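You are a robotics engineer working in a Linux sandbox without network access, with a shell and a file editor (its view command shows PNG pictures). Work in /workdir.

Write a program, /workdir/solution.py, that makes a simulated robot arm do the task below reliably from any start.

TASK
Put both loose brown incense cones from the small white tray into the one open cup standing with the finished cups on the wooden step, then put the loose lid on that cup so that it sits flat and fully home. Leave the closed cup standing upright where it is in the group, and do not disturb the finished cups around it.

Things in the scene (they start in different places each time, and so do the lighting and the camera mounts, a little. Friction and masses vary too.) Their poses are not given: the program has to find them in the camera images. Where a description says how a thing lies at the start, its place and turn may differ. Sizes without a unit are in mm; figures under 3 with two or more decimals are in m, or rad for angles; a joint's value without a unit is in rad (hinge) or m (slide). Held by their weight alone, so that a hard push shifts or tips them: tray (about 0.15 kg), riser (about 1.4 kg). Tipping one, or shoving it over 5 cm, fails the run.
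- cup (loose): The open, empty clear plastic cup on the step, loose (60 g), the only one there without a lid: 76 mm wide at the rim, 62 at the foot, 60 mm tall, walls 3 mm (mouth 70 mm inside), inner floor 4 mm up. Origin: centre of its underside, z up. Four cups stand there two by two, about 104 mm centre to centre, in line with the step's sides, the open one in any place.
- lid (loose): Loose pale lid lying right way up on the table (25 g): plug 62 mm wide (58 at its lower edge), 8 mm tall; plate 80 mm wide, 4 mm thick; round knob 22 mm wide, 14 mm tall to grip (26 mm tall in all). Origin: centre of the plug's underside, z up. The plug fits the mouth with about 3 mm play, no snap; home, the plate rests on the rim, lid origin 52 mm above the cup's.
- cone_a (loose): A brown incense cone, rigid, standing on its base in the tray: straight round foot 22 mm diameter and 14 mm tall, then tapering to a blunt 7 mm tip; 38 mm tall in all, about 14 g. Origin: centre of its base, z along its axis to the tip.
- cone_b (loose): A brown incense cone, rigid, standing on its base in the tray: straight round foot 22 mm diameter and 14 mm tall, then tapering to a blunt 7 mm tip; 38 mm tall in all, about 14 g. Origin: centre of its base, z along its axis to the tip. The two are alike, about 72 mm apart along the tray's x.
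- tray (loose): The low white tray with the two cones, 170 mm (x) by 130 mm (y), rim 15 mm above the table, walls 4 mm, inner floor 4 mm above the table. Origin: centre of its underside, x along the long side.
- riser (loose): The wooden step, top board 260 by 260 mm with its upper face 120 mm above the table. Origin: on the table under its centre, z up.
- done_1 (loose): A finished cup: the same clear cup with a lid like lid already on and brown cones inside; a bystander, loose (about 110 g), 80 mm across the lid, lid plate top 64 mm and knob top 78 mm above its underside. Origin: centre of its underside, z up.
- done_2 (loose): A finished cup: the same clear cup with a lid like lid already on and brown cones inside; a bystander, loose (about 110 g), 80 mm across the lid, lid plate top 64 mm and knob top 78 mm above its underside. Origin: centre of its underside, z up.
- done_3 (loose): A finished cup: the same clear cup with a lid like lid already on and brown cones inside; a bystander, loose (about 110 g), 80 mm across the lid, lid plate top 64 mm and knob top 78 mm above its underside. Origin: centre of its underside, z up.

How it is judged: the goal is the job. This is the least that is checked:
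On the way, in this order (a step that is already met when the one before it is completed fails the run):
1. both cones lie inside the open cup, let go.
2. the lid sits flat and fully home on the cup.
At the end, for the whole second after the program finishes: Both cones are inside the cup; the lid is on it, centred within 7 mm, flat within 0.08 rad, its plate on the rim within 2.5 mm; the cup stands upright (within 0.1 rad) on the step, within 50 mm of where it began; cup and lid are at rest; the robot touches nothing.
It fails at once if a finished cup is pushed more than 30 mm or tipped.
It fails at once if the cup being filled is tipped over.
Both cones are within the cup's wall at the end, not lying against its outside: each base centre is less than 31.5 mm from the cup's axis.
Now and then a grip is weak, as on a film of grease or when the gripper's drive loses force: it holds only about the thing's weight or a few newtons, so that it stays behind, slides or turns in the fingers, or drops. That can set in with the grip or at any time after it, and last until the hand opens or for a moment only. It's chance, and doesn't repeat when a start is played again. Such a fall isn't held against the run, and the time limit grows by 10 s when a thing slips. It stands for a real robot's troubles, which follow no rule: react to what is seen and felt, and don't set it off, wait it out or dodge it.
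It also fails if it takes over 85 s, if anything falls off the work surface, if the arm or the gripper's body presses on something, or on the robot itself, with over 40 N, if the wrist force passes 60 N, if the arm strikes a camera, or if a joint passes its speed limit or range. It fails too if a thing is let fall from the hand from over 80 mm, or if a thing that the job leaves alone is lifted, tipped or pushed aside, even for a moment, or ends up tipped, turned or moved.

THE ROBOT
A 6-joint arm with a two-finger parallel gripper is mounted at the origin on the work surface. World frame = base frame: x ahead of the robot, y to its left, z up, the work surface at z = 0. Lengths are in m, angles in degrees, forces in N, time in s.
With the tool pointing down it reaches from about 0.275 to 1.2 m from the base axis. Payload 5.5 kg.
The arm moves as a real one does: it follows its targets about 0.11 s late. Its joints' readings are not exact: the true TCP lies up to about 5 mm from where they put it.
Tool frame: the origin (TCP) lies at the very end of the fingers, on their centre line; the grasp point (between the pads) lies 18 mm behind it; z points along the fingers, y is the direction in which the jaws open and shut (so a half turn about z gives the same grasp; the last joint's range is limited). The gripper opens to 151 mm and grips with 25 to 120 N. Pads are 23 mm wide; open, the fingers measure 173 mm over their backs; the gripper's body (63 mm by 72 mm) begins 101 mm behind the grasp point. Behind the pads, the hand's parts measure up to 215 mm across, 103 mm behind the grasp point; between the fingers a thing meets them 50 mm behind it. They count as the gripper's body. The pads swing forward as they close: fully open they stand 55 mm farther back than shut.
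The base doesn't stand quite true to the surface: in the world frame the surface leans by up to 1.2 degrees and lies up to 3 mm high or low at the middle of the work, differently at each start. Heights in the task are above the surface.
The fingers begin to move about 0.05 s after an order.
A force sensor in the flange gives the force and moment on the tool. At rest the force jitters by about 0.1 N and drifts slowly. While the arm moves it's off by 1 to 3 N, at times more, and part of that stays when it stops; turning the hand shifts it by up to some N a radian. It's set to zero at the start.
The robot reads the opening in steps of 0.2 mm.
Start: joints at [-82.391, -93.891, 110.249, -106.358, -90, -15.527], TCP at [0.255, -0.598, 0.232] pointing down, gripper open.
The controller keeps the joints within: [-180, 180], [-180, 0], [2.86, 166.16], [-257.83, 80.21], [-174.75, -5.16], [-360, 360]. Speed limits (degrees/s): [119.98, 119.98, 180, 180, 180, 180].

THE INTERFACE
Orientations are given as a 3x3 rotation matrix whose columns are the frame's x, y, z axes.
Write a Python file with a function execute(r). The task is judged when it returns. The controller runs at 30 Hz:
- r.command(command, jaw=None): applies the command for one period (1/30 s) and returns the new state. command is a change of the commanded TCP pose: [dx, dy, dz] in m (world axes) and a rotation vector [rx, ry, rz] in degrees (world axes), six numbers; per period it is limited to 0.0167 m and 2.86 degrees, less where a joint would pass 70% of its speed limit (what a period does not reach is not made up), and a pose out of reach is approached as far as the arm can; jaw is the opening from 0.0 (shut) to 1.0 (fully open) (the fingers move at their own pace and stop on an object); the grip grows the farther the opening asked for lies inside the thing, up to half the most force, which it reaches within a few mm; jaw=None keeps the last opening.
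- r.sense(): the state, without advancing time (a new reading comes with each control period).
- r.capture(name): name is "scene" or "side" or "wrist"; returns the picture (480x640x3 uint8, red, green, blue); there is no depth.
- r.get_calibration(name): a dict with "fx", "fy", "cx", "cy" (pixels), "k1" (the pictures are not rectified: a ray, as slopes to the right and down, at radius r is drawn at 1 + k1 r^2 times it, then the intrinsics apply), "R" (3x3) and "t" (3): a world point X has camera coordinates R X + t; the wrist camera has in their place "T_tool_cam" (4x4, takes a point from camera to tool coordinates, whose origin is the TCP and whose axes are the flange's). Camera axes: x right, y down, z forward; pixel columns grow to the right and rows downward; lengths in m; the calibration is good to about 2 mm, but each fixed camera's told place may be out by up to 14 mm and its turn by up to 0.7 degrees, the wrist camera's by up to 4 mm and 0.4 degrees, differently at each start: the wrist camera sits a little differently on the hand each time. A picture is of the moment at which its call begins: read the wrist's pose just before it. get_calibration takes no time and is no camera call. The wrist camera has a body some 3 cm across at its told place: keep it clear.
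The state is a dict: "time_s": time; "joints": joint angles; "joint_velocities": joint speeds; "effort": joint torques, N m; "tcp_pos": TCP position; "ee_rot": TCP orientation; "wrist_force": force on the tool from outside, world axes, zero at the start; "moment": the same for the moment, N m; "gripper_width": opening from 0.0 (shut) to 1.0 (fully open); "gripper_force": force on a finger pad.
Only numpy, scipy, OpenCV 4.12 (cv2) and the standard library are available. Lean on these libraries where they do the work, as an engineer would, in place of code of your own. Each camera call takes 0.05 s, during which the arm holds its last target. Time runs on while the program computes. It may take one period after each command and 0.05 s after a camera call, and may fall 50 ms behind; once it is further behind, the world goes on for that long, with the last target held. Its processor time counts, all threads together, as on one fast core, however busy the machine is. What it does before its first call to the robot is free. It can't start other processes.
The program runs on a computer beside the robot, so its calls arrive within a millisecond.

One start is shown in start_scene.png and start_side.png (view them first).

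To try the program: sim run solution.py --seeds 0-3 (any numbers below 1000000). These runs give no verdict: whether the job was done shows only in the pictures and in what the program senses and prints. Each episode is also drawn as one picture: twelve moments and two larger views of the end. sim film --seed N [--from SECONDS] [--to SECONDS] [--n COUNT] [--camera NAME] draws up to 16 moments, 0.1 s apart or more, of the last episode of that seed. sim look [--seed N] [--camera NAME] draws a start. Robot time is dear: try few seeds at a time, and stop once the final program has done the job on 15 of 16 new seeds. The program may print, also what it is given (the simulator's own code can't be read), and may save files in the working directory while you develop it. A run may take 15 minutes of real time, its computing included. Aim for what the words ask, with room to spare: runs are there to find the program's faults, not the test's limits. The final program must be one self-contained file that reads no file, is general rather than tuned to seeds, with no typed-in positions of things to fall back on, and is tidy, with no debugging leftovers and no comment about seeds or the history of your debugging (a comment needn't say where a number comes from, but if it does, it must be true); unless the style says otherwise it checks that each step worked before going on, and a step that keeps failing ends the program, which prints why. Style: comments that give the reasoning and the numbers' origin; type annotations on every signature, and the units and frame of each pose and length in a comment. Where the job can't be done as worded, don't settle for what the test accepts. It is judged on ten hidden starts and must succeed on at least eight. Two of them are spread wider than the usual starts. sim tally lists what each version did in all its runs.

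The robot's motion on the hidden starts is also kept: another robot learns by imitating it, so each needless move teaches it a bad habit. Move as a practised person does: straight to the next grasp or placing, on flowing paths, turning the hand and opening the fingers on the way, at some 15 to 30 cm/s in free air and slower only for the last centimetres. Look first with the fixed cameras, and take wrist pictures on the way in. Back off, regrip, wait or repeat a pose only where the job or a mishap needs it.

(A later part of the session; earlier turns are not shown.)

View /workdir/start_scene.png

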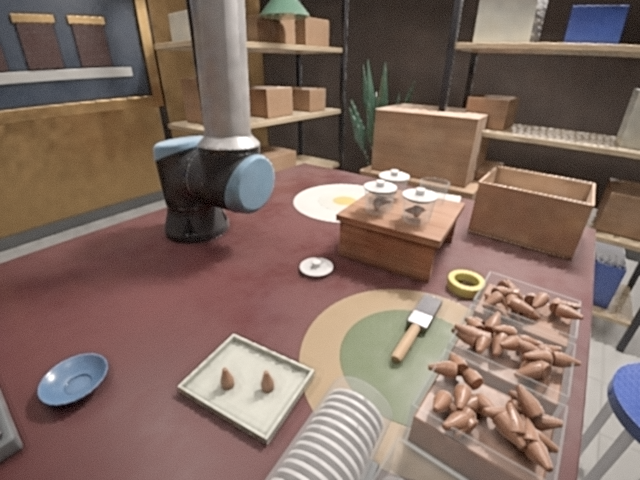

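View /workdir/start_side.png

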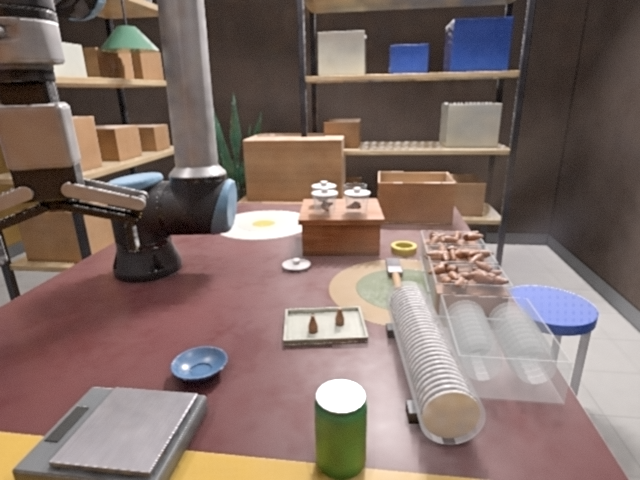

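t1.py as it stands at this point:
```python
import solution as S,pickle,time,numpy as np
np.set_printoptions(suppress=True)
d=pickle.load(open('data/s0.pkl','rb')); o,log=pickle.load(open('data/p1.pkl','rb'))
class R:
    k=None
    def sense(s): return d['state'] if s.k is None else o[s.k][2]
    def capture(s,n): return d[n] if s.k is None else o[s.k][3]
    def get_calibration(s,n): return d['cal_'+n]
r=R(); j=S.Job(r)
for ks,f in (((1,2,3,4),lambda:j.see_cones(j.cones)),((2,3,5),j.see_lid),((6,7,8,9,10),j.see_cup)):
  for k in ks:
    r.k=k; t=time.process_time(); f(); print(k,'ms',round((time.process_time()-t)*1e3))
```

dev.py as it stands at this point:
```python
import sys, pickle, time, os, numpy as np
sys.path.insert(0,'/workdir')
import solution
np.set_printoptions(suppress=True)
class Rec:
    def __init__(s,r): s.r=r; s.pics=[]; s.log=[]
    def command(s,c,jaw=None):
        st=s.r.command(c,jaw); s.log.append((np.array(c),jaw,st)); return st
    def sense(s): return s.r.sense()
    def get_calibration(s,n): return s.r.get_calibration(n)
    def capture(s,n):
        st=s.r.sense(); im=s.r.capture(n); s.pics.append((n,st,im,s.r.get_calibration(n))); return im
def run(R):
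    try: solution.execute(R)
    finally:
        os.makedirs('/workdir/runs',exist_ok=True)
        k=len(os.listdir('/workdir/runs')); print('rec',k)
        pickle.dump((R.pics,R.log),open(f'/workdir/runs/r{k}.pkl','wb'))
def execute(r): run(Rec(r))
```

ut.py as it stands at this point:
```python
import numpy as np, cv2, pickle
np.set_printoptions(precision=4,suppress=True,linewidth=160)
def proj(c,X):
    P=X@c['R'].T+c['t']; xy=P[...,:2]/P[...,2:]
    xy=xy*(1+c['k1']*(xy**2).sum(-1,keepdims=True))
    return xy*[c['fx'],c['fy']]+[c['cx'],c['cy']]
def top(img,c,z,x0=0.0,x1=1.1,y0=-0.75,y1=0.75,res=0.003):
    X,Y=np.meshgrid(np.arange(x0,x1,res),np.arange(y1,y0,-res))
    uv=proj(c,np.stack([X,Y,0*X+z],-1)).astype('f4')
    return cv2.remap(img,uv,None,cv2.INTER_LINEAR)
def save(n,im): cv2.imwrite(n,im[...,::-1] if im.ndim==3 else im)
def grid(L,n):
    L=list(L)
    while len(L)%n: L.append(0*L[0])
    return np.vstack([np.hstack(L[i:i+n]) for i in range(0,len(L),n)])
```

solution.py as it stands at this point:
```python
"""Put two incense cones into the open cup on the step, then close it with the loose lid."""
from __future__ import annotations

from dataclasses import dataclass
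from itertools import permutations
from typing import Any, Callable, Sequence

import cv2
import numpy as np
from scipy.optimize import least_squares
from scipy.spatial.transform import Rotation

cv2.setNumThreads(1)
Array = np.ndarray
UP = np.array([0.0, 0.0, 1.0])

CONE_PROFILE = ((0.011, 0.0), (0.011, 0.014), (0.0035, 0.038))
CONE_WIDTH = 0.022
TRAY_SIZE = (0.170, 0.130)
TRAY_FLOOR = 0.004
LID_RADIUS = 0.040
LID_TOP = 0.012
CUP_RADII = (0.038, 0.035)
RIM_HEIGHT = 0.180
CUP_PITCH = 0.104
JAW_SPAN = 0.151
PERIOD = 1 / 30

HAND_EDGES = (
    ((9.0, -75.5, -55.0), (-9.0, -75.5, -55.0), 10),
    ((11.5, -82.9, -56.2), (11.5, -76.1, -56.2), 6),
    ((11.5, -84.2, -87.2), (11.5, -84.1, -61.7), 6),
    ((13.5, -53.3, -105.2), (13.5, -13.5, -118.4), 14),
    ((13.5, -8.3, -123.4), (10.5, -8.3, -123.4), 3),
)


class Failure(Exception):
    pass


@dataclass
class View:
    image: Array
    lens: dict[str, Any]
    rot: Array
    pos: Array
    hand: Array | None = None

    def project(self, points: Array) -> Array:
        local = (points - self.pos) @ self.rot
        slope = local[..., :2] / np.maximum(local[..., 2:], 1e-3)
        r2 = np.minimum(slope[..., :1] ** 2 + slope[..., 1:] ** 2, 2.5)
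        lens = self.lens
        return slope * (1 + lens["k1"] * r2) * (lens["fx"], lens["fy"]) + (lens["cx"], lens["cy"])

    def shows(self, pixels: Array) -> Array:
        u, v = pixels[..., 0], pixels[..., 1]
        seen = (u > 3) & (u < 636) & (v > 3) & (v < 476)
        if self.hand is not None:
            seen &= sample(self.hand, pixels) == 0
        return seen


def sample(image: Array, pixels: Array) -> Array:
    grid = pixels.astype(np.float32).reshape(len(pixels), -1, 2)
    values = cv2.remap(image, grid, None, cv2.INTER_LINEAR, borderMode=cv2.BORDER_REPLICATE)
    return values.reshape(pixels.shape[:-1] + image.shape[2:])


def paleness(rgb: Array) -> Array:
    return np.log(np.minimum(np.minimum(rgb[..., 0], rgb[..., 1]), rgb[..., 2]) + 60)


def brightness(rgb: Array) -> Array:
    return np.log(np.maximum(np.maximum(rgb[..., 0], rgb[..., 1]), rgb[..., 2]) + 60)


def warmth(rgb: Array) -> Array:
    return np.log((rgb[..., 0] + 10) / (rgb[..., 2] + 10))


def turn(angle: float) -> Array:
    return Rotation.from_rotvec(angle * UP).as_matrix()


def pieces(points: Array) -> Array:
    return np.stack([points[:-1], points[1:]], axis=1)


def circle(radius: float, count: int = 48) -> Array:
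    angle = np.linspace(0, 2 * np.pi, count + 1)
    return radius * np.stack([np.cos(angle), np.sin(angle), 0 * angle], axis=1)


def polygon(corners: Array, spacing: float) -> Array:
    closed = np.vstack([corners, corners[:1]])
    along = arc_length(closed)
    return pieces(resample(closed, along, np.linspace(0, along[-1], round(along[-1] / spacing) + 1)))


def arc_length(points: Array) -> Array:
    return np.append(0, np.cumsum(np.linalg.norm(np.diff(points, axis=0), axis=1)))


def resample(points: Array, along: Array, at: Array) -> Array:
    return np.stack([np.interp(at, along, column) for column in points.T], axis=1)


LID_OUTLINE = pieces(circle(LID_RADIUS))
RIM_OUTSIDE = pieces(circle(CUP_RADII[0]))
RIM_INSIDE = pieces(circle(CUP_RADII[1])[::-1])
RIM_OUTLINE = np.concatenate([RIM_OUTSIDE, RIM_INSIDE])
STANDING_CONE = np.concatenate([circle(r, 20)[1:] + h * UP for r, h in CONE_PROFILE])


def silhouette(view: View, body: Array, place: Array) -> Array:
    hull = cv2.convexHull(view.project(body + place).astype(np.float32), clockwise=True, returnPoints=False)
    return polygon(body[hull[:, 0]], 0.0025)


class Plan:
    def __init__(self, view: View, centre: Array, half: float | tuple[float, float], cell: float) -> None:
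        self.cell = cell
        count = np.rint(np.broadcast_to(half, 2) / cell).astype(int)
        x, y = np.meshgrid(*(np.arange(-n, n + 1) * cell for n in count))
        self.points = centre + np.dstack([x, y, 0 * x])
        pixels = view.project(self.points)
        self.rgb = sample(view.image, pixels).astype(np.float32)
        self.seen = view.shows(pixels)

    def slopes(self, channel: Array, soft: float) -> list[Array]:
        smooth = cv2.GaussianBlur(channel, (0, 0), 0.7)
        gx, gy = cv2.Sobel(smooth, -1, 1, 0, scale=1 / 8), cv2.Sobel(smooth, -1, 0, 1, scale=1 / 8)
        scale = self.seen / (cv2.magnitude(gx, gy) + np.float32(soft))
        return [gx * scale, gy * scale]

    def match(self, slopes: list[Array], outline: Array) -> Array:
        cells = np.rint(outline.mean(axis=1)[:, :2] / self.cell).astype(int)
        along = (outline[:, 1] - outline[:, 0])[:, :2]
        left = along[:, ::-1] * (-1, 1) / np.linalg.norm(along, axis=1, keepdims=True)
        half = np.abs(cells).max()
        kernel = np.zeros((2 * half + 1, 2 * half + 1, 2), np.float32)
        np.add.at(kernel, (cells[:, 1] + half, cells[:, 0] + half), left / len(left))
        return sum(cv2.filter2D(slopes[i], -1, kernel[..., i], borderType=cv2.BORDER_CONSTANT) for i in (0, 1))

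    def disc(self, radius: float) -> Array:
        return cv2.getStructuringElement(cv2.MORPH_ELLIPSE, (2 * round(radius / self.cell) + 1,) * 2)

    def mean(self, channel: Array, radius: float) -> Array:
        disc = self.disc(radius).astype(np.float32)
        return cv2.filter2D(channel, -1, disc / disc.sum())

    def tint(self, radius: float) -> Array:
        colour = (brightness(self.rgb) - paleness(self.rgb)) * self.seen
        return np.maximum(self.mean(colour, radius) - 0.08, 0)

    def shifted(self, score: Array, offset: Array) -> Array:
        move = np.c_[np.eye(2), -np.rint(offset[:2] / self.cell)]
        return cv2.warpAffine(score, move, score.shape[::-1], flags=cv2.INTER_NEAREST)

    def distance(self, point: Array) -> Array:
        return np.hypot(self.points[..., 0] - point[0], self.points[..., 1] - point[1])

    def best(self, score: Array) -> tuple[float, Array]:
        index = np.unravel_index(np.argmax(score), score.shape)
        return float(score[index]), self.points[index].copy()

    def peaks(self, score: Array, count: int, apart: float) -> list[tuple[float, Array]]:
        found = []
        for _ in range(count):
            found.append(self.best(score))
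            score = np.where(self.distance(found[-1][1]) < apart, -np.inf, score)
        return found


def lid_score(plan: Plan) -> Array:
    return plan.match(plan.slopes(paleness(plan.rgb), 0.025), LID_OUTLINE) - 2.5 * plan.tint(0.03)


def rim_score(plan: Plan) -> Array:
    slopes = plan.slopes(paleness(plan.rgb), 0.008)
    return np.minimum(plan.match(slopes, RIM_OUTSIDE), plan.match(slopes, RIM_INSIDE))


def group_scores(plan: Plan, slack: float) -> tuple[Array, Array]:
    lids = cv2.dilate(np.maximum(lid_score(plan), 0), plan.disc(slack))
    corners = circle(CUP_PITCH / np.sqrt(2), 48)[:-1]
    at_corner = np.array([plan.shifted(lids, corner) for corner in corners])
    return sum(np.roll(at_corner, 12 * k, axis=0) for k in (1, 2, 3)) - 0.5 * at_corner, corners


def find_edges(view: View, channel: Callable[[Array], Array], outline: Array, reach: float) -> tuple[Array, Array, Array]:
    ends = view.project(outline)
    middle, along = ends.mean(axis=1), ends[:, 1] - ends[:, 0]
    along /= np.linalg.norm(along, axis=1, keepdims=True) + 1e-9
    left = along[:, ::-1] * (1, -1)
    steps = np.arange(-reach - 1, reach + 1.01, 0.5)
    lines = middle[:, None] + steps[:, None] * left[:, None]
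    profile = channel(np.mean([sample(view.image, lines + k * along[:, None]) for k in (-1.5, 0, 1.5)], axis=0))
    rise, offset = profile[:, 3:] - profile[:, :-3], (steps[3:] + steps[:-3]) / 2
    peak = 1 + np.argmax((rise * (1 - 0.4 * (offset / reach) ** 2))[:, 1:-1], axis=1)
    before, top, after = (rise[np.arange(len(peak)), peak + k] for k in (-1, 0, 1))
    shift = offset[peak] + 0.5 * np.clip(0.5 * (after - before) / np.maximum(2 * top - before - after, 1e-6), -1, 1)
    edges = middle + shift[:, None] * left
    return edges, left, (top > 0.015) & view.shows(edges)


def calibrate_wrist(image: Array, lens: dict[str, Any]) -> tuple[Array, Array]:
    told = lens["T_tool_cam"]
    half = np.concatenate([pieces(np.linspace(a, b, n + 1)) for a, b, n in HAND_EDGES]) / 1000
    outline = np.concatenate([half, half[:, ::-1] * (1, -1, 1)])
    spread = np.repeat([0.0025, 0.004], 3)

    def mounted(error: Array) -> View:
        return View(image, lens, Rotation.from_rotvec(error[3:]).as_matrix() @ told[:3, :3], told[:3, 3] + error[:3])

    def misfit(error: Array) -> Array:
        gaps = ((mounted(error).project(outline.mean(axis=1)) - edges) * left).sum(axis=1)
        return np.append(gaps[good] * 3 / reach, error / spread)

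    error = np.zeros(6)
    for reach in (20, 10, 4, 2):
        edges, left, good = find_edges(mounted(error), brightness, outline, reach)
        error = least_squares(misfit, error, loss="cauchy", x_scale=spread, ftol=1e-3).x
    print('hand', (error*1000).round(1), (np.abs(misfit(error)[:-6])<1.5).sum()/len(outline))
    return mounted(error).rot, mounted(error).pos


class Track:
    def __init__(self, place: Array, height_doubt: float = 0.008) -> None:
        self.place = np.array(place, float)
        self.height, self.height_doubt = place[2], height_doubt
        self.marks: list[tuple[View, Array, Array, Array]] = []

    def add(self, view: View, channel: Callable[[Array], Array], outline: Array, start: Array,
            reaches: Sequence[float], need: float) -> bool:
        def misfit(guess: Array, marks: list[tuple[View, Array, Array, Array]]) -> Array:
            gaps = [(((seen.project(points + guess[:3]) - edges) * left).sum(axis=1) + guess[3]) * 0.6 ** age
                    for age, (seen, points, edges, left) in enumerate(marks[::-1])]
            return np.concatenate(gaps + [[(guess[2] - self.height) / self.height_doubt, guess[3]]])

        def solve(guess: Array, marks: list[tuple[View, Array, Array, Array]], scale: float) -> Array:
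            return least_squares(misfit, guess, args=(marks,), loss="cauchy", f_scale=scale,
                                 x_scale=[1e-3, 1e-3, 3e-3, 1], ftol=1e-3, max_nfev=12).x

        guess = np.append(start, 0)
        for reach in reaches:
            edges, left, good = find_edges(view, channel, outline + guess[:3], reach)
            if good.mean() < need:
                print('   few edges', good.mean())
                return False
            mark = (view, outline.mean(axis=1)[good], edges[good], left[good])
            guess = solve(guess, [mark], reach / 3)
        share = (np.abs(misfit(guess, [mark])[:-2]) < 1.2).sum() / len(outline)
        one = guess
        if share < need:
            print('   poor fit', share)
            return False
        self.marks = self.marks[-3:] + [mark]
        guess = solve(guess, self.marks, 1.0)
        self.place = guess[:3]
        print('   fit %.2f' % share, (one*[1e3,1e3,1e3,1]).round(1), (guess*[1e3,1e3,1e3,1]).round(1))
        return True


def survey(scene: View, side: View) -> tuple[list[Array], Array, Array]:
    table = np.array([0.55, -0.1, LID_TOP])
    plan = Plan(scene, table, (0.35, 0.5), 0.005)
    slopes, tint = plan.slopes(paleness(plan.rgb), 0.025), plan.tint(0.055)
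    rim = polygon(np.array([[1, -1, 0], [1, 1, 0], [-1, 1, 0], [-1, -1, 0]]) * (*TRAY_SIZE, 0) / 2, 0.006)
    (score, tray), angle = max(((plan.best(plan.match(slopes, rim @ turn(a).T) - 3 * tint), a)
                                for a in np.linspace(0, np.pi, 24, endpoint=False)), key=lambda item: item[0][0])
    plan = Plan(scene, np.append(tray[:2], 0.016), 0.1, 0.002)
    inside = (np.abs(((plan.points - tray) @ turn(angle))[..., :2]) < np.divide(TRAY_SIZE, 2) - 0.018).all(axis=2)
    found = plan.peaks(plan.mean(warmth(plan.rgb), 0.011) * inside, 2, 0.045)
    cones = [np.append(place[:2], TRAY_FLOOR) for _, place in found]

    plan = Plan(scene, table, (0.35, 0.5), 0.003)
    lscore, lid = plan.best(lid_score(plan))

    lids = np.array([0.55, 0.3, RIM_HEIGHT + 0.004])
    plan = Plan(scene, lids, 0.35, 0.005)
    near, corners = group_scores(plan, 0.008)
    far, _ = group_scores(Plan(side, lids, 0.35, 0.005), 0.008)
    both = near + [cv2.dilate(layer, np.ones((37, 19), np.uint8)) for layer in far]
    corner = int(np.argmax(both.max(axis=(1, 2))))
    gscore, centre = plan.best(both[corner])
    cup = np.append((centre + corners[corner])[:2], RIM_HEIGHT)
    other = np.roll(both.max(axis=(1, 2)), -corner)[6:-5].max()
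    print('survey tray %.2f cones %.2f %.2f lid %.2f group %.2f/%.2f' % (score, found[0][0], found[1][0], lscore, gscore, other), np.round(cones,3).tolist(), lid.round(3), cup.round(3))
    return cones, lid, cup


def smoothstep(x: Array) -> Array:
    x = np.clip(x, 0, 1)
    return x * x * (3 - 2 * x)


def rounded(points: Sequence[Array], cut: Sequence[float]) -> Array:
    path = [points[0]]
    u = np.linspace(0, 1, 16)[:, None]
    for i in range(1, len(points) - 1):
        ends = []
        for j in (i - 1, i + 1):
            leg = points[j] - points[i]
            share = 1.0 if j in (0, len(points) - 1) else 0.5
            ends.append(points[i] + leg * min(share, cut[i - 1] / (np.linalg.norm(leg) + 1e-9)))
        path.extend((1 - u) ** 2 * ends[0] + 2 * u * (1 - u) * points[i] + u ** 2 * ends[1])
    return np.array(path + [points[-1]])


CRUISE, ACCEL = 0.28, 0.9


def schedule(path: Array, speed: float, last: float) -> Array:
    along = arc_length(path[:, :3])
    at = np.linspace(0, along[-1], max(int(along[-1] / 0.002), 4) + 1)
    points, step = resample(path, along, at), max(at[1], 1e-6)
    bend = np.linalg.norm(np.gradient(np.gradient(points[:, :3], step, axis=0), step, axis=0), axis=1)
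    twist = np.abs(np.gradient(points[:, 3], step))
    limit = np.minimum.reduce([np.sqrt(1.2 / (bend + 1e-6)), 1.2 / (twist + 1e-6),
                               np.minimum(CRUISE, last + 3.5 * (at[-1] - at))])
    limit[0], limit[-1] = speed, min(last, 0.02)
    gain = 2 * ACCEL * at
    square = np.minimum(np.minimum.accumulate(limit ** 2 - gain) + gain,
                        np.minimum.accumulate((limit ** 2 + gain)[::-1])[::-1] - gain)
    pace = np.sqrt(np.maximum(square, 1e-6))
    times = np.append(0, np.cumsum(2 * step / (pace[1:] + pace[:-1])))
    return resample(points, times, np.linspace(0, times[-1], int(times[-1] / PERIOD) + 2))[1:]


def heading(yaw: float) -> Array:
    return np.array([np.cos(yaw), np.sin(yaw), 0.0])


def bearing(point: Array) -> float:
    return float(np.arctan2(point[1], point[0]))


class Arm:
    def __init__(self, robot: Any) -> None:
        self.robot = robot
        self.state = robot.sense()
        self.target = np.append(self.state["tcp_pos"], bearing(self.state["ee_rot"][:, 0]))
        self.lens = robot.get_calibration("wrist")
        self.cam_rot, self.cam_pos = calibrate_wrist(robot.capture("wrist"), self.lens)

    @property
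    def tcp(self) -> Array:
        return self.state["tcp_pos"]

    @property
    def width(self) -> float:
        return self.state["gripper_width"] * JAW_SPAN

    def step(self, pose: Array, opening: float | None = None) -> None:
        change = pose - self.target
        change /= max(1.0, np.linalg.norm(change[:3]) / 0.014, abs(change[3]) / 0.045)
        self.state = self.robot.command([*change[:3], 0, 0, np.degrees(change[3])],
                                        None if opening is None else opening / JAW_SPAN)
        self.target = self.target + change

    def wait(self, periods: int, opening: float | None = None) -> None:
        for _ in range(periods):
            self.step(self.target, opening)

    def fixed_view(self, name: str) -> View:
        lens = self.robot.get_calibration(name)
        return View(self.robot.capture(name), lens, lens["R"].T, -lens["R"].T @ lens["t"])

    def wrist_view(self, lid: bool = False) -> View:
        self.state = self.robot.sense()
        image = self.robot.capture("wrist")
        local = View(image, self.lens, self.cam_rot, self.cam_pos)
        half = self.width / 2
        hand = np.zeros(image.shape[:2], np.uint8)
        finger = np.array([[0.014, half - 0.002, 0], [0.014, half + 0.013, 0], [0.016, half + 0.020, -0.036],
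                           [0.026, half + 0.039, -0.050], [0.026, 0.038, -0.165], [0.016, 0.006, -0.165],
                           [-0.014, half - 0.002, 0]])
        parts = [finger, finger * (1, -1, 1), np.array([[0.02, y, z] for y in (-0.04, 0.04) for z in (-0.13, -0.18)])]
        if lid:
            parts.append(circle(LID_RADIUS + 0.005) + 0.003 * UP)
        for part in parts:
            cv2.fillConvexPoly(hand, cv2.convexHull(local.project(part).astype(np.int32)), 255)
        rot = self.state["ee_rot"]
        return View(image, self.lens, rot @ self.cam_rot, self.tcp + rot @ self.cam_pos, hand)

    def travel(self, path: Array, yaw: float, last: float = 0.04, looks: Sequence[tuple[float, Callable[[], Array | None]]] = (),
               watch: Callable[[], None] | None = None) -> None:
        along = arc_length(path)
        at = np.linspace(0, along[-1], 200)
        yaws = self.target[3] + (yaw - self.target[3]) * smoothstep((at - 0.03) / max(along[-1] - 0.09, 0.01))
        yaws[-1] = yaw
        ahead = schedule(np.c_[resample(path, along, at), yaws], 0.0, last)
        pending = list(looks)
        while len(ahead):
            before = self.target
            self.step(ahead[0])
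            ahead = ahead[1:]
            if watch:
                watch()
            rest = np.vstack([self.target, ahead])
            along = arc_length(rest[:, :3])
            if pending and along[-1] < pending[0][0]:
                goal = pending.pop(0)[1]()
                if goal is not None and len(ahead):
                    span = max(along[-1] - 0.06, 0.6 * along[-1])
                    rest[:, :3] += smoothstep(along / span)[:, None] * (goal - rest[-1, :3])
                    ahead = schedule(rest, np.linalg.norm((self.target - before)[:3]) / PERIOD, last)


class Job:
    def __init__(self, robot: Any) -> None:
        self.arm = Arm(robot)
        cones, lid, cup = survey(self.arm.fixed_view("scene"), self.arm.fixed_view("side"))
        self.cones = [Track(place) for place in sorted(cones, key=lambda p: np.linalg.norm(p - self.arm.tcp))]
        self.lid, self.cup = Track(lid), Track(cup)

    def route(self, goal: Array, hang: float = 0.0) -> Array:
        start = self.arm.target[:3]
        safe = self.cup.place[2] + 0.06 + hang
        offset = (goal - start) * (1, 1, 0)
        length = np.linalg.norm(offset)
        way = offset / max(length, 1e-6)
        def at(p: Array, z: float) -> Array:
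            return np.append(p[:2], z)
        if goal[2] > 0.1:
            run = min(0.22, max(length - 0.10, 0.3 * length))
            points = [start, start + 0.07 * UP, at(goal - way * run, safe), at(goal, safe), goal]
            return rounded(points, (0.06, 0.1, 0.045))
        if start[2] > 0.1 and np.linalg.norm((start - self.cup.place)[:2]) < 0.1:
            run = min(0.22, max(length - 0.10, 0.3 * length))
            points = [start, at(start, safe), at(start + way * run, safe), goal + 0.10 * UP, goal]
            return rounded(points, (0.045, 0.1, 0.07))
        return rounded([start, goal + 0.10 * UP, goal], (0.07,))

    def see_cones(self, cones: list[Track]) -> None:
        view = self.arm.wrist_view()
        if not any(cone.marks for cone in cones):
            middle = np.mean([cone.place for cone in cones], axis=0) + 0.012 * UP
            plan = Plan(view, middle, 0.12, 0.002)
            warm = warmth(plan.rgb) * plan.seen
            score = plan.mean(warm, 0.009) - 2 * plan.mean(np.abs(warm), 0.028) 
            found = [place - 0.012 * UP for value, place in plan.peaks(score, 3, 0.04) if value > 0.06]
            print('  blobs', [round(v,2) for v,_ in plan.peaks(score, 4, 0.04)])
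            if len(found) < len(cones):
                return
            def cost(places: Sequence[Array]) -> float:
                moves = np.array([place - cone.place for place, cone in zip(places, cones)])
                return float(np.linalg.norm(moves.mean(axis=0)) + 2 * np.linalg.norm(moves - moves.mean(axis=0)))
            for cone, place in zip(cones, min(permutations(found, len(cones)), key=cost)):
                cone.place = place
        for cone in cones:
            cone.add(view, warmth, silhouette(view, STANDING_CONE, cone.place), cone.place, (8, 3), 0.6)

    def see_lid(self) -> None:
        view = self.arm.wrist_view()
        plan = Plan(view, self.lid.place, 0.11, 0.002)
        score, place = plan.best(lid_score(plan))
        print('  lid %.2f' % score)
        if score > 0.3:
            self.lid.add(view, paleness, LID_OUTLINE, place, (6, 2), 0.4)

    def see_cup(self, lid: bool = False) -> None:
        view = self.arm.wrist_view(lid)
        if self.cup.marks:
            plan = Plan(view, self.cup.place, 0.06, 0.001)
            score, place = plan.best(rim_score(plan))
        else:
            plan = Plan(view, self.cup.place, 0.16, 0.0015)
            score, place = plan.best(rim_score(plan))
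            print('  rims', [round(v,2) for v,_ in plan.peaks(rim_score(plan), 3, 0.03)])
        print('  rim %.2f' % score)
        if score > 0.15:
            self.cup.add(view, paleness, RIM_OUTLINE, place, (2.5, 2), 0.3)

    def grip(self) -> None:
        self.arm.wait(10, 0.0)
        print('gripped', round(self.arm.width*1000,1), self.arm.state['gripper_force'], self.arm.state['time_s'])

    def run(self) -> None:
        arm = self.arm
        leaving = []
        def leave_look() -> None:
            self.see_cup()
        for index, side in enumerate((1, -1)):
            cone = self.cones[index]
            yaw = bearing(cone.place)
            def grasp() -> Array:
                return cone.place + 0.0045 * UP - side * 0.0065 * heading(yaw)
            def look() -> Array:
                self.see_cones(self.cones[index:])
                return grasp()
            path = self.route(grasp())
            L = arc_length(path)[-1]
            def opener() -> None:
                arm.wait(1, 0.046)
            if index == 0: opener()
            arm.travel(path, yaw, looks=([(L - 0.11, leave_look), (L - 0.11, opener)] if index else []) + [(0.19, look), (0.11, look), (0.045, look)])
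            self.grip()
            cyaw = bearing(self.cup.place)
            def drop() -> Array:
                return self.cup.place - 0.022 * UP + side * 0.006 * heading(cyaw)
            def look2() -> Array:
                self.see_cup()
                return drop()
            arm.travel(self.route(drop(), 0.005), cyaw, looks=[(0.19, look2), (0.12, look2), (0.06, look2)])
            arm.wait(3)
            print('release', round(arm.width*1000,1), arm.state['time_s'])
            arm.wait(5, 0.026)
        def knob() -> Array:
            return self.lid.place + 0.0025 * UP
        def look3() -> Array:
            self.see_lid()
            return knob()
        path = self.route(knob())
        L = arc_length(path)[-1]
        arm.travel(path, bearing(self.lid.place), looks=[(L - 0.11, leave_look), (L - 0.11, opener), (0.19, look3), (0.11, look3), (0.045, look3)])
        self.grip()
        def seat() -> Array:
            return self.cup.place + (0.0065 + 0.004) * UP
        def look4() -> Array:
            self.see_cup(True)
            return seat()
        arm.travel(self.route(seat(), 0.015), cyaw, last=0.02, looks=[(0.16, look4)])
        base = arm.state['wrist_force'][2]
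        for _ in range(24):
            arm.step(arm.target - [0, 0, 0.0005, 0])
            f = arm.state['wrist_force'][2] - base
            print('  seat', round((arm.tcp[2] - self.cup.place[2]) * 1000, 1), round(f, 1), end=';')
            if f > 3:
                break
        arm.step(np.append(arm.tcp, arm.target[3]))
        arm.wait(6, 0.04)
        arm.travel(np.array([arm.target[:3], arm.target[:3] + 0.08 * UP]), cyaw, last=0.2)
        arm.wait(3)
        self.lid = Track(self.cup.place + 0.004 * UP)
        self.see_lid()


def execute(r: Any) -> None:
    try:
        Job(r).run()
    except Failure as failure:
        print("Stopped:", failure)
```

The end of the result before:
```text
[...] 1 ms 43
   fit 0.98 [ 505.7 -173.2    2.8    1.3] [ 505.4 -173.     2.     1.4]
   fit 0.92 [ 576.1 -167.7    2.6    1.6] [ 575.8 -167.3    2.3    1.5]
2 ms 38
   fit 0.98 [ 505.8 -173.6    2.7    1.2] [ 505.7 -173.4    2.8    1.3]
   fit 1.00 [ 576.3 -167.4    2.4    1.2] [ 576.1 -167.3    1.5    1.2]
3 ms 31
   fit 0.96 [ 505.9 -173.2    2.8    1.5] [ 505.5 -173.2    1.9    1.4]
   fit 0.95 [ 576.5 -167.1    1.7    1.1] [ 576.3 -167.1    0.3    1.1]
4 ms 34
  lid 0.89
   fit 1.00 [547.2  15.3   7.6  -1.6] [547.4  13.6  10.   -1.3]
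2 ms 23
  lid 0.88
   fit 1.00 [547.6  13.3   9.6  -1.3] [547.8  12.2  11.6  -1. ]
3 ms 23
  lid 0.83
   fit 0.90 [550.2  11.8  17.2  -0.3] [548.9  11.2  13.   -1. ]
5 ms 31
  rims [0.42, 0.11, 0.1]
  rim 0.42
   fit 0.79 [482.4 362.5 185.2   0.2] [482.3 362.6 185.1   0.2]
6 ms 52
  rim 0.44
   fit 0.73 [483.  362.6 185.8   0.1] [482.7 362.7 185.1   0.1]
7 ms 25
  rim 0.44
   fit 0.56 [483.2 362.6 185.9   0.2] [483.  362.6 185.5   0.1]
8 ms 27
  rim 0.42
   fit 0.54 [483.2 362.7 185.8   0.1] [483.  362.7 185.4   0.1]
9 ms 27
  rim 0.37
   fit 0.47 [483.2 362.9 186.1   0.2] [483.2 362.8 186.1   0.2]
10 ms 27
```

```bash
cd /workdir; sed -i 's/self.lid.add(view, paleness, LID_OUTLINE, place, (6, 2), 0.4)/self.lid.add(view, paleness, silhouette(view, LID_PLATE, place), place, (6, 2), 0.4)/; s/^STANDING_CONE = /LID_PLATE = np.concatenate([circle(LID_RADIUS)[1:] - depth * UP for depth in (0, 0.004)])\nSTANDING_CONE = /' solution.py; python3 t1.py | grep -A1 " lid 0"; sim run dev.py --seeds 0
```

```text
survey tray 0.58 cones 0.26 0.23 lid 0.74 group 3.66/2.90 [[0.493, -0.162, 0.004], [0.567, -0.158, 0.004]] [0.535 0.029 0.012] [0.473 0.419 0.18 ]
  blobs [0.16, 0.15, 0.0, 0.0]
--
  lid 0.89
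   fit 1.00 [547.7  11.6  14.3  -0. ] [547.7  11.5  14.5   0. ]
--
  lid 0.88
   fit 1.00 [548.   11.7  13.8  -0.1] [547.9  12.   13.4  -0.1]
--
  lid 0.84
   fit 0.90 [549.9  11.7  17.2  -0.2] [548.9  11.3  14.4  -0.5]
seed 0: ran (22.43 s, 0.1 s of it while the program computed)
  peaks (forces smoothed over 0.04 s; joint_speed as a share of its limit): {'wrist_N': 15.29, 'joint_speed': 0.26}
  printed:
    hand [ 1.9 -1.7  2.2 -4.6 -1.5 -2.2] 0.8717948717948718
    survey tray 0.58 cones 0.26 0.23 lid 0.74 group 3.67/2.90 [[0.495, -0.164, 0.004], [0.567, -0.158, 0.004]] [0.535 0.029 0.012] [0.473 0.419 0.18 ]
      blobs [0.16, 0.14, 0.06, 0.01]
       fit 0.98 [ 505.5 -173.7    3.5    1.7] [ 505.5 -173.7    3.5    1.7]
       fit 1.00 [ 575.4 -167.6    4.     1.8] [ 575.4 -167.6    4.     1.8]
       fit 0.97 [ 505.9 -173.7    1.4    1.5] [ 505.8 -173.5    2.     1.5]
       fit 0.90 [ 576.1 -167.6    1.6    1.6] [ 575.7 -167.9    3.9    1.8]
       fit 0.93 [ 506.2 -173.3    3.3    1.4] [ 505.6 -173.1    1.2    1.3]
       fit 0.97 [ 576.6 -167.1    1.5    1. ] [ 576.4 -167.     0.3    1.1]
    gripped 17.0 60.623825453803875 3.4333
      rims [0.71, 0.13, 0.11]
      rim 0.71
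       fit 1.00 [483.2 362.9 185.3   0.3] [483.2 362.9 185.3   0.3]
      rim 0.79
       fit 1.00 [483.4 363.  185.1   0.2] [483.4 363.  185.2   0.3]
      rim 0.46
       fit 0.56 [483.7 363.  186.3   0.2] [483.5 362.9 185.6   0.2]
    release 16.8 6.8167
      rim 0.62
       fit 0.76 [483.5 362.9 185.4   0.2] [483.5 362.9 185.5   0.2]
       fit 1.00 [ 577.1 -168.3    3.6    1.3] [ 576.8 -168.     4.1    1.4]
       fit 0.98 [ 576.5 -167.9    2.5    1.3] [ 577.  -167.8    4.4    1.4]
       fit 0.96 [ 576.4 -167.5    2.9    1.6] [ 577.2 -167.6    5.2    1.6]
    gripped 16.2 61.015064936409544 10.7167
      rim 0.51
       fit 0.84 [482.8 362.9 184.8   0.3] [483.1 362.8 185.1   0.2]
      rim 0.71
       fit 0.98 [483.2 363.  184.9   0.3] [483.2 363.  184.9   0.3]
      rim 0.46
       fit 0.66 [483.6 363.1 185.4   0.2] [483.4 363.  185.1   0.2]
    release 16.2 14.0667
      rim 0.63
       fit 0.78 [483.4 362.9 185.5   0.2] [483.4 362.9 185.3   0.2]
      lid 0.91
       fit 1.00 [550.5  11.9  18.1  -0.1] [550.4  11.6  17.   -0.2]
      lid 0.84
       fit 0.92 [550.3  11.6  17.8  -0.2] [550.3  11.5  17.2  -0.2]
      lid 0.72
       fit 0.80 [550.2  11.3  17.   -0.1] [550.   11.3  16.4  -0.3]
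    gripped 16.4 60.89385777711868 17.3667
      rim 0.49
       fit 0.86 [482.4 363.  184.    0.3] [482.9 362.8 184.8   0.3]
      seat 12.1 0.5;  seat 11.3 14.5;  lid 0.71
       fit 0.81 [483.2 362.6 192.3  -0. ] [483.2 362.6 192.3  -0. ]
    rec 0
seed 0 drawn, picture: /workdir/pics/film_18_0.png
1 run
```

View /workdir/pics/film_18_0.png

```bash
cd /workdir; cat > show.py <<'E'
from ut import *
import sys
pics,log=pickle.load(open(f'runs/r{sys.argv[1]}.pkl','rb'))
a=int(sys.argv[2]) if len(sys.argv)>2 else 3; b=int(sys.argv[3]) if len(sys.argv)>3 else 99
L=[]
for k,(n,s,im,c) in enumerate(pics):
    if not a<=k<b: continue
    im=im.copy(); cv2.putText(im,f"{k} t={s['time_s']:.1f} {s['tcp_pos'].round(3)} w={s['gripper_width']*151:.1f}",(5,20),0,.6,(255,255,0),2); L.append(im)
g=grid(L,4 if len(L)>9 else 3)
save('m.png',cv2.resize(g,None,fx=.78,fy=.78,interpolation=cv2.INTER_AREA) if len(L)>9 else g)
E
python3 show.py 0; python3 -c "
from ut import *
pics,log=pickle.load(open('runs/r0.pkl','rb'))
for c,j,s in log:
    if 2.9<s['time_s']<4.0 or 6.5<s['time_s']<7.2 or 20.0<s['time_s']<21: print(round(s['time_s'],2),j,s['tcp_pos']*1000,s['wrist_force'].round(1),round(s['gripper_width']*151,1),round(s['gripper_force'],1))
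"
```

View /workdir/m.png

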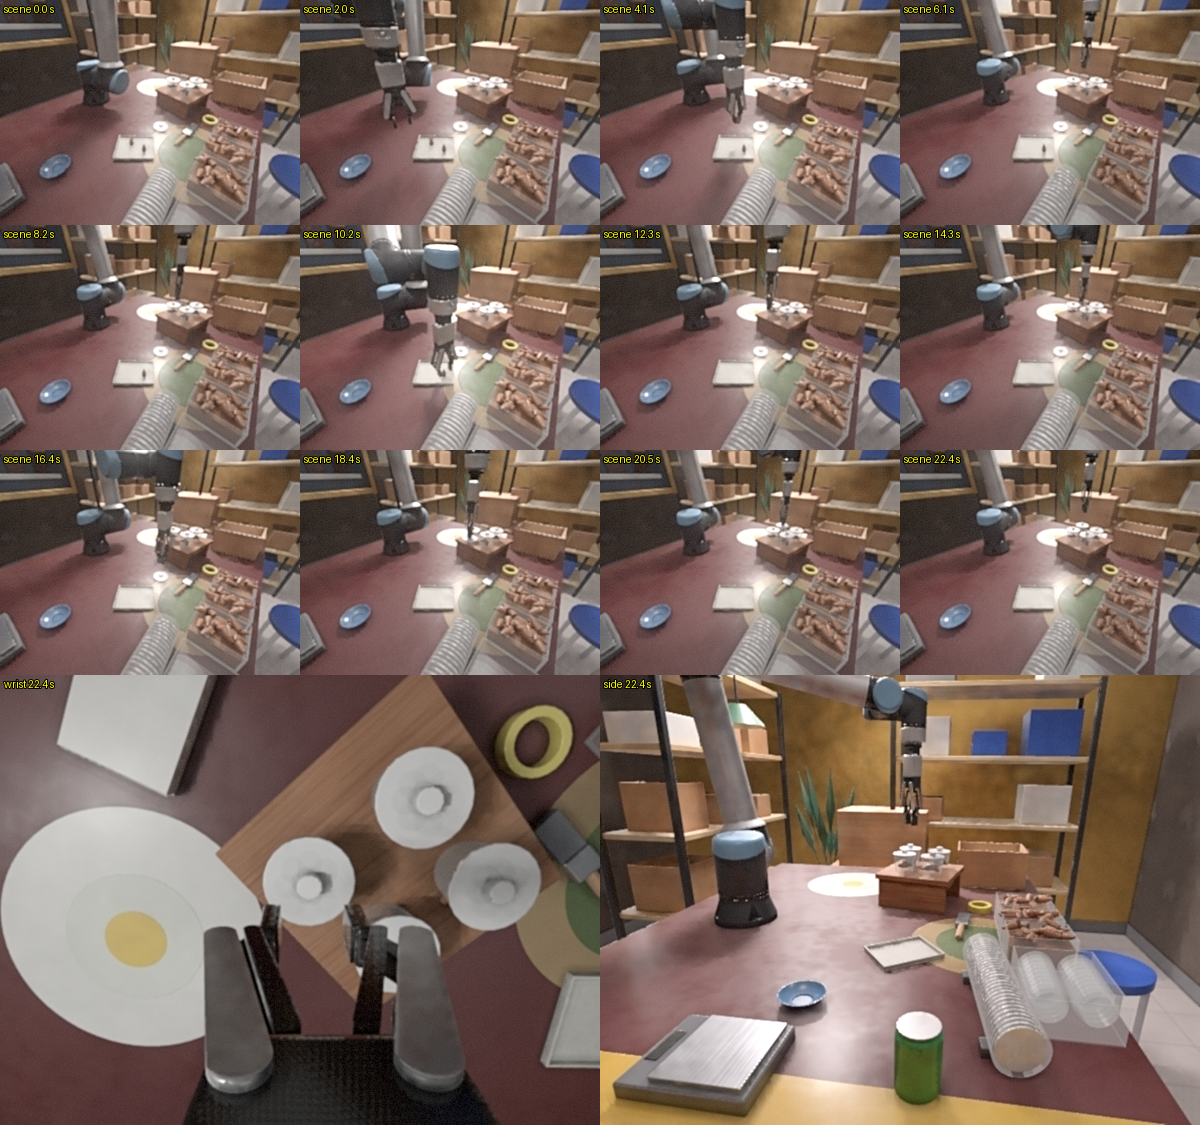

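```text
2.93 None [ 499.3567 -171.0756   22.1223] [-6.9 -1.1 -0.4] 46.0 0.0
2.97 None [ 499.3151 -171.0327   19.0827] [-7.  -1.3  0. ] 46.0 0.0
3.0 None [ 499.2923 -171.0101   16.3754] [-7.5 -2.6 -0.2] 46.0 0.0
3.03 None [ 499.2876 -171.0092   13.9705] [-6.8 -2.   0.3] 46.0 0.0
3.07 None [ 499.2984 -171.015    11.8352] [-7.  -1.4 -0.2] 46.0 0.0
3.1 None [ 499.3005 -171.016     9.9971] [-6.9 -1.1 -0.1] 46.0 0.0
3.13 0.0 [ 499.3069 -171.027     8.4348] [-7.3 -1.8 -0.5] 46.0 0.0
3.17 0.0 [ 499.2702 -170.9991    7.1719] [-7.4 -1.7 -1.2] 44.5 0.0
3.2 0.0 [ 499.2298 -170.9721    6.3723] [-7.4 -1.9 -0.6] 39.6 0.0
3.23 0.0 [ 499.2316 -170.9696    5.9515] [-7.2 -1.9 -0.5] 34.3 0.0
3.27 0.0 [ 499.2679 -170.997     5.7626] [-7.1 -1.6  0.2] 29.0 0.0
3.3 0.0 [ 499.3092 -171.0234    5.6888] [-7.2 -1.6  0.1] 23.7 0.0
3.33 0.0 [ 499.4087 -171.1161    5.7479] [-12.5   1.6  23.9] 19.0 36.6
3.37 0.0 [ 500.0011 -171.5464    6.2856] [-7.9 -1.7  8.7] 17.0 60.5
3.4 0.0 [ 500.0133 -171.5478    6.2829] [-8.4 -1.2  9.9] 17.0 60.6
3.43 0.0 [ 500.012  -171.5503    6.2823] [-8.5 -1.2  9.7] 17.0 60.6
3.47 None [ 500.0077 -171.5501    6.2814] [-8.5 -1.1  9.4] 17.0 60.6
3.5 None [ 499.9576 -171.5061    6.3763] [-6.4 -2.2  3. ] 16.8 60.8
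3.53 None [ 499.7161 -171.3358    6.6093] [-7.2 -1.4 -1.2] 16.8 61.0
3.57 None [ 499.4172 -171.1183    7.264 ] [-7.5 -2.1 -1.6] 16.8 61.0
3.6 None [ 499.2092 -170.9589    8.7276] [-7.7 -1.6 -2.6] 16.8 61.0
3.63 None [ 499.0905 -170.861    11.1456] [-7.7 -1.9 -3.1] 16.8 61.0
3.67 None [ 499.0282 -170.7648   14.5533] [-7.6 -1.8 -2.3] 16.8 61.0
3.7 None [ 499.0055 -170.586    18.9649] [-7.2 -2.4 -1.9] 16.8 61.0
3.73 None [ 499.0089 -170.1809   24.3691] [-7.2 -2.2 -2.1] 16.8 61.0
3.77 None [ 499.0269 -169.388    30.7405] [-7.  -3.2 -1.6] 16.8 61.0
3.8 None [ 499.0418 -167.9924   37.9781] [-6.8 -3.4 -1.1] 16.8 61.0
3.83 None [ 499.0877 -165.8572   45.8619] [-6.5 -3.4 -0.4] 16.8 61.0
3.87 None [ 499.1515 -162.8879   53.977 ] [-6.4 -2.9 -0.7] 16.8 61.0
3.9 None [ 499.1662 -159.011    61.9563] [-6.9 -3.9 -1. ] 16.8 61.0
3.93 None [ 499.1233 -154.1934   69.5883] [-7.9 -2.7 -0.6] 16.8 61.0
3.97 None [ 499.0179 -148.4956   76.7038] [-7.5 -3.2  0. ] 16.8 61.0
6.52 None [487.8593 366.8446 183.4457] [-11.5 -10.5  -1.2] 16.8 61.0
6.55 None [487.9337 366.871  180.1277] [-11.4 -10.5  -0.7] 16.8 61.0
6.58 None [487.911  366.8639 177.0588] [-11.1 -10.2  -0.6] 16.8 61.0
6.62 None [487.8892 366.851  174.3255] [-10.8  -9.5  -0.5] 16.8 61.0
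6.65 None [487.8922 366.8505 171.9137] [-10.1 -10.1  -0.6] 16.8 61.0
6.68 None [487.8986 366.8531 169.7677] [-9.8 -9.9 -0.1] 16.8 61.0
6.72 None [487.8964 366.8524 167.8871] [-10.3 -10.2  -0.1] 16.8 61.0
6.75 None [487.8974 366.8483 166.2969] [-10.6  -9.9  -0.2] 16.8 61.0
6.78 None [487.8695 366.8428 165.054 ] [-11.  -10.1  -0.9] 16.8 61.0
6.82 None [487.8294 366.8256 164.2551] [-10.7 -10.   -0.9] 16.8 61.0
6.85 0.17218543046357615 [487.8408 366.8275 163.8426] [-10.4  -9.9  -0.3] 16.8 61.0
6.88 0.17218543046357615 [487.8816 366.8437 163.6731] [-10.7  -9.7  -0.1] 18.6 40.8
6.92 0.17218543046357615 [487.9283 366.864  163.6135] [-10.9  -9.7   0.1] 23.2 0.0
6.95 0.17218543046357615 [487.9685 366.8816 163.6097] [-10.8  -9.6   0.3] 25.7 0.0
6.98 0.17218543046357615 [488.0018 366.8891 163.6206] [-10.8  -9.7   0.2] 25.9 0.0
7.02 None [488.0201 366.8964 163.6382] [-10.7  -9.7   0.1] 25.9 0.0
7.05 None [487.9814 366.8855 163.7418] [-10.7 -10.   -0.3] 25.9 0.0
7.08 None [487.9044 366.8538 164.1239] [-10.5  -9.7  -0.5] 25.9 0.0
7.12 None [487.8643 366.836  164.9772] [-10.8  -9.4  -0.8] 25.9 0.0
7.15 None [487.7737 366.8027 166.5196] [-10.4  -9.6  -0.9] 25.9 0.0
7.18 None [487.6982 366.7695 168.9449] [-10.8  -9.4  -1.4] 25.9 0.0
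20.02 None [482.7877 362.7683 199.8634] [-10.7  -8.9  -0.7] 16.2 61.3
20.05 None [482.7973 362.7737 198.7692] [-10.8  -9.3  -0.6] 16.2 61.3
20.08 None [482.802  362.7704 197.7852] [-10.7  -8.9  -0.6] 16.2 61.3
20.12 None [482.8069 362.7741 196.9042] [-10.6  -9.2  -0. ] 16.2 61.3
20.15 None [482.8197 362.7683 196.1257] [-14.5 -11.5  13.9] 16.2 63.3
20.18 None [483.1204 362.8786 195.9245] [-14.7 -11.   17.5] 16.2 63.2
20.22 0.26490066225165565 [483.3637 362.9739 196.0261] [-13.2 -10.2  11.1] 16.2 62.8
20.25 0.26490066225165565 [483.2603 362.943  196.1403] [-10.7  -9.1   0.1] 17.9 43.3
20.28 0.26490066225165565 [483.0155 362.8425 196.0633] [-11.   -9.5   0. ] 22.6 0.0
20.32 0.26490066225165565 [482.8997 362.7945 196.0716] [-10.6  -9.3   0.3] 27.9 0.0
20.35 0.26490066225165565 [482.8608 362.7805 196.1001] [-10.7  -9.3   0.2] 33.2 0.0
20.38 0.26490066225165565 [482.8468 362.774  196.1211] [-10.6  -9.3   0.3] 38.5 0.0
20.42 None [482.8415 362.7728 196.1353] [-10.6  -9.3   0.2] 39.8 0.0
20.45 None [482.7935 362.7506 196.2332] [-10.6  -9.2  -0.4] 40.1 0.0
20.48 None [482.7169 362.7225 196.5934] [-10.5  -9.3  -0.5] 40.1 0.0
20.52 None [482.6754 362.7069 197.3777] [-10.9  -9.3  -0.9] 40.1 0.0
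20.55 None [482.5944 362.6733 198.7931] [-10.6  -9.4  -1.6] 40.1 0.0
20.58 None [482.5234 362.6423 201.035 ] [-10.2  -9.1  -1.5] 40.1 0.0
20.62 None [482.4884 362.6246 204.1739] [-10.   -9.2  -2.2] 40.1 0.0
20.65 None [482.4699 362.6216 208.2289] [-10.3  -9.5  -2. ] 40.1 0.0
20.68 None [482.475  362.6239 213.2106] [-10.   -9.4  -2.7] 40.1 0.0
20.72 None [482.4955 362.6312 219.1153] [-10.8  -9.7  -2.8] 40.1 0.0
20.75 None [482.5293 362.6478 225.8821] [-11.9  -9.3  -2.5] 40.1 0.0
20.78 None [482.6268 362.6883 233.2906] [-12.1 -10.1  -0.3] 40.1 0.0
20.82 None [482.7941 362.7489 240.8443] [-11.1  -9.4  -0.2] 40.1 0.0
20.85 None [482.9635 362.8189 248.0517] [-10.4  -9.5   1.7] 40.1 0.0
20.88 None [483.0889 362.8678 254.6113] [-10.3  -9.5   0.8] 40.1 0.0
20.92 None [483.1601 362.9033 260.3415] [-11.2  -9.7   0.3] 40.1 0.0
20.95 None [483.2055 362.9171 265.1781] [-11.2  -9.6   1.6] 40.1 0.0
20.98 None [483.226  362.9241 269.0679] [-10.8 -10.1   1.3] 40.1 0.0
```

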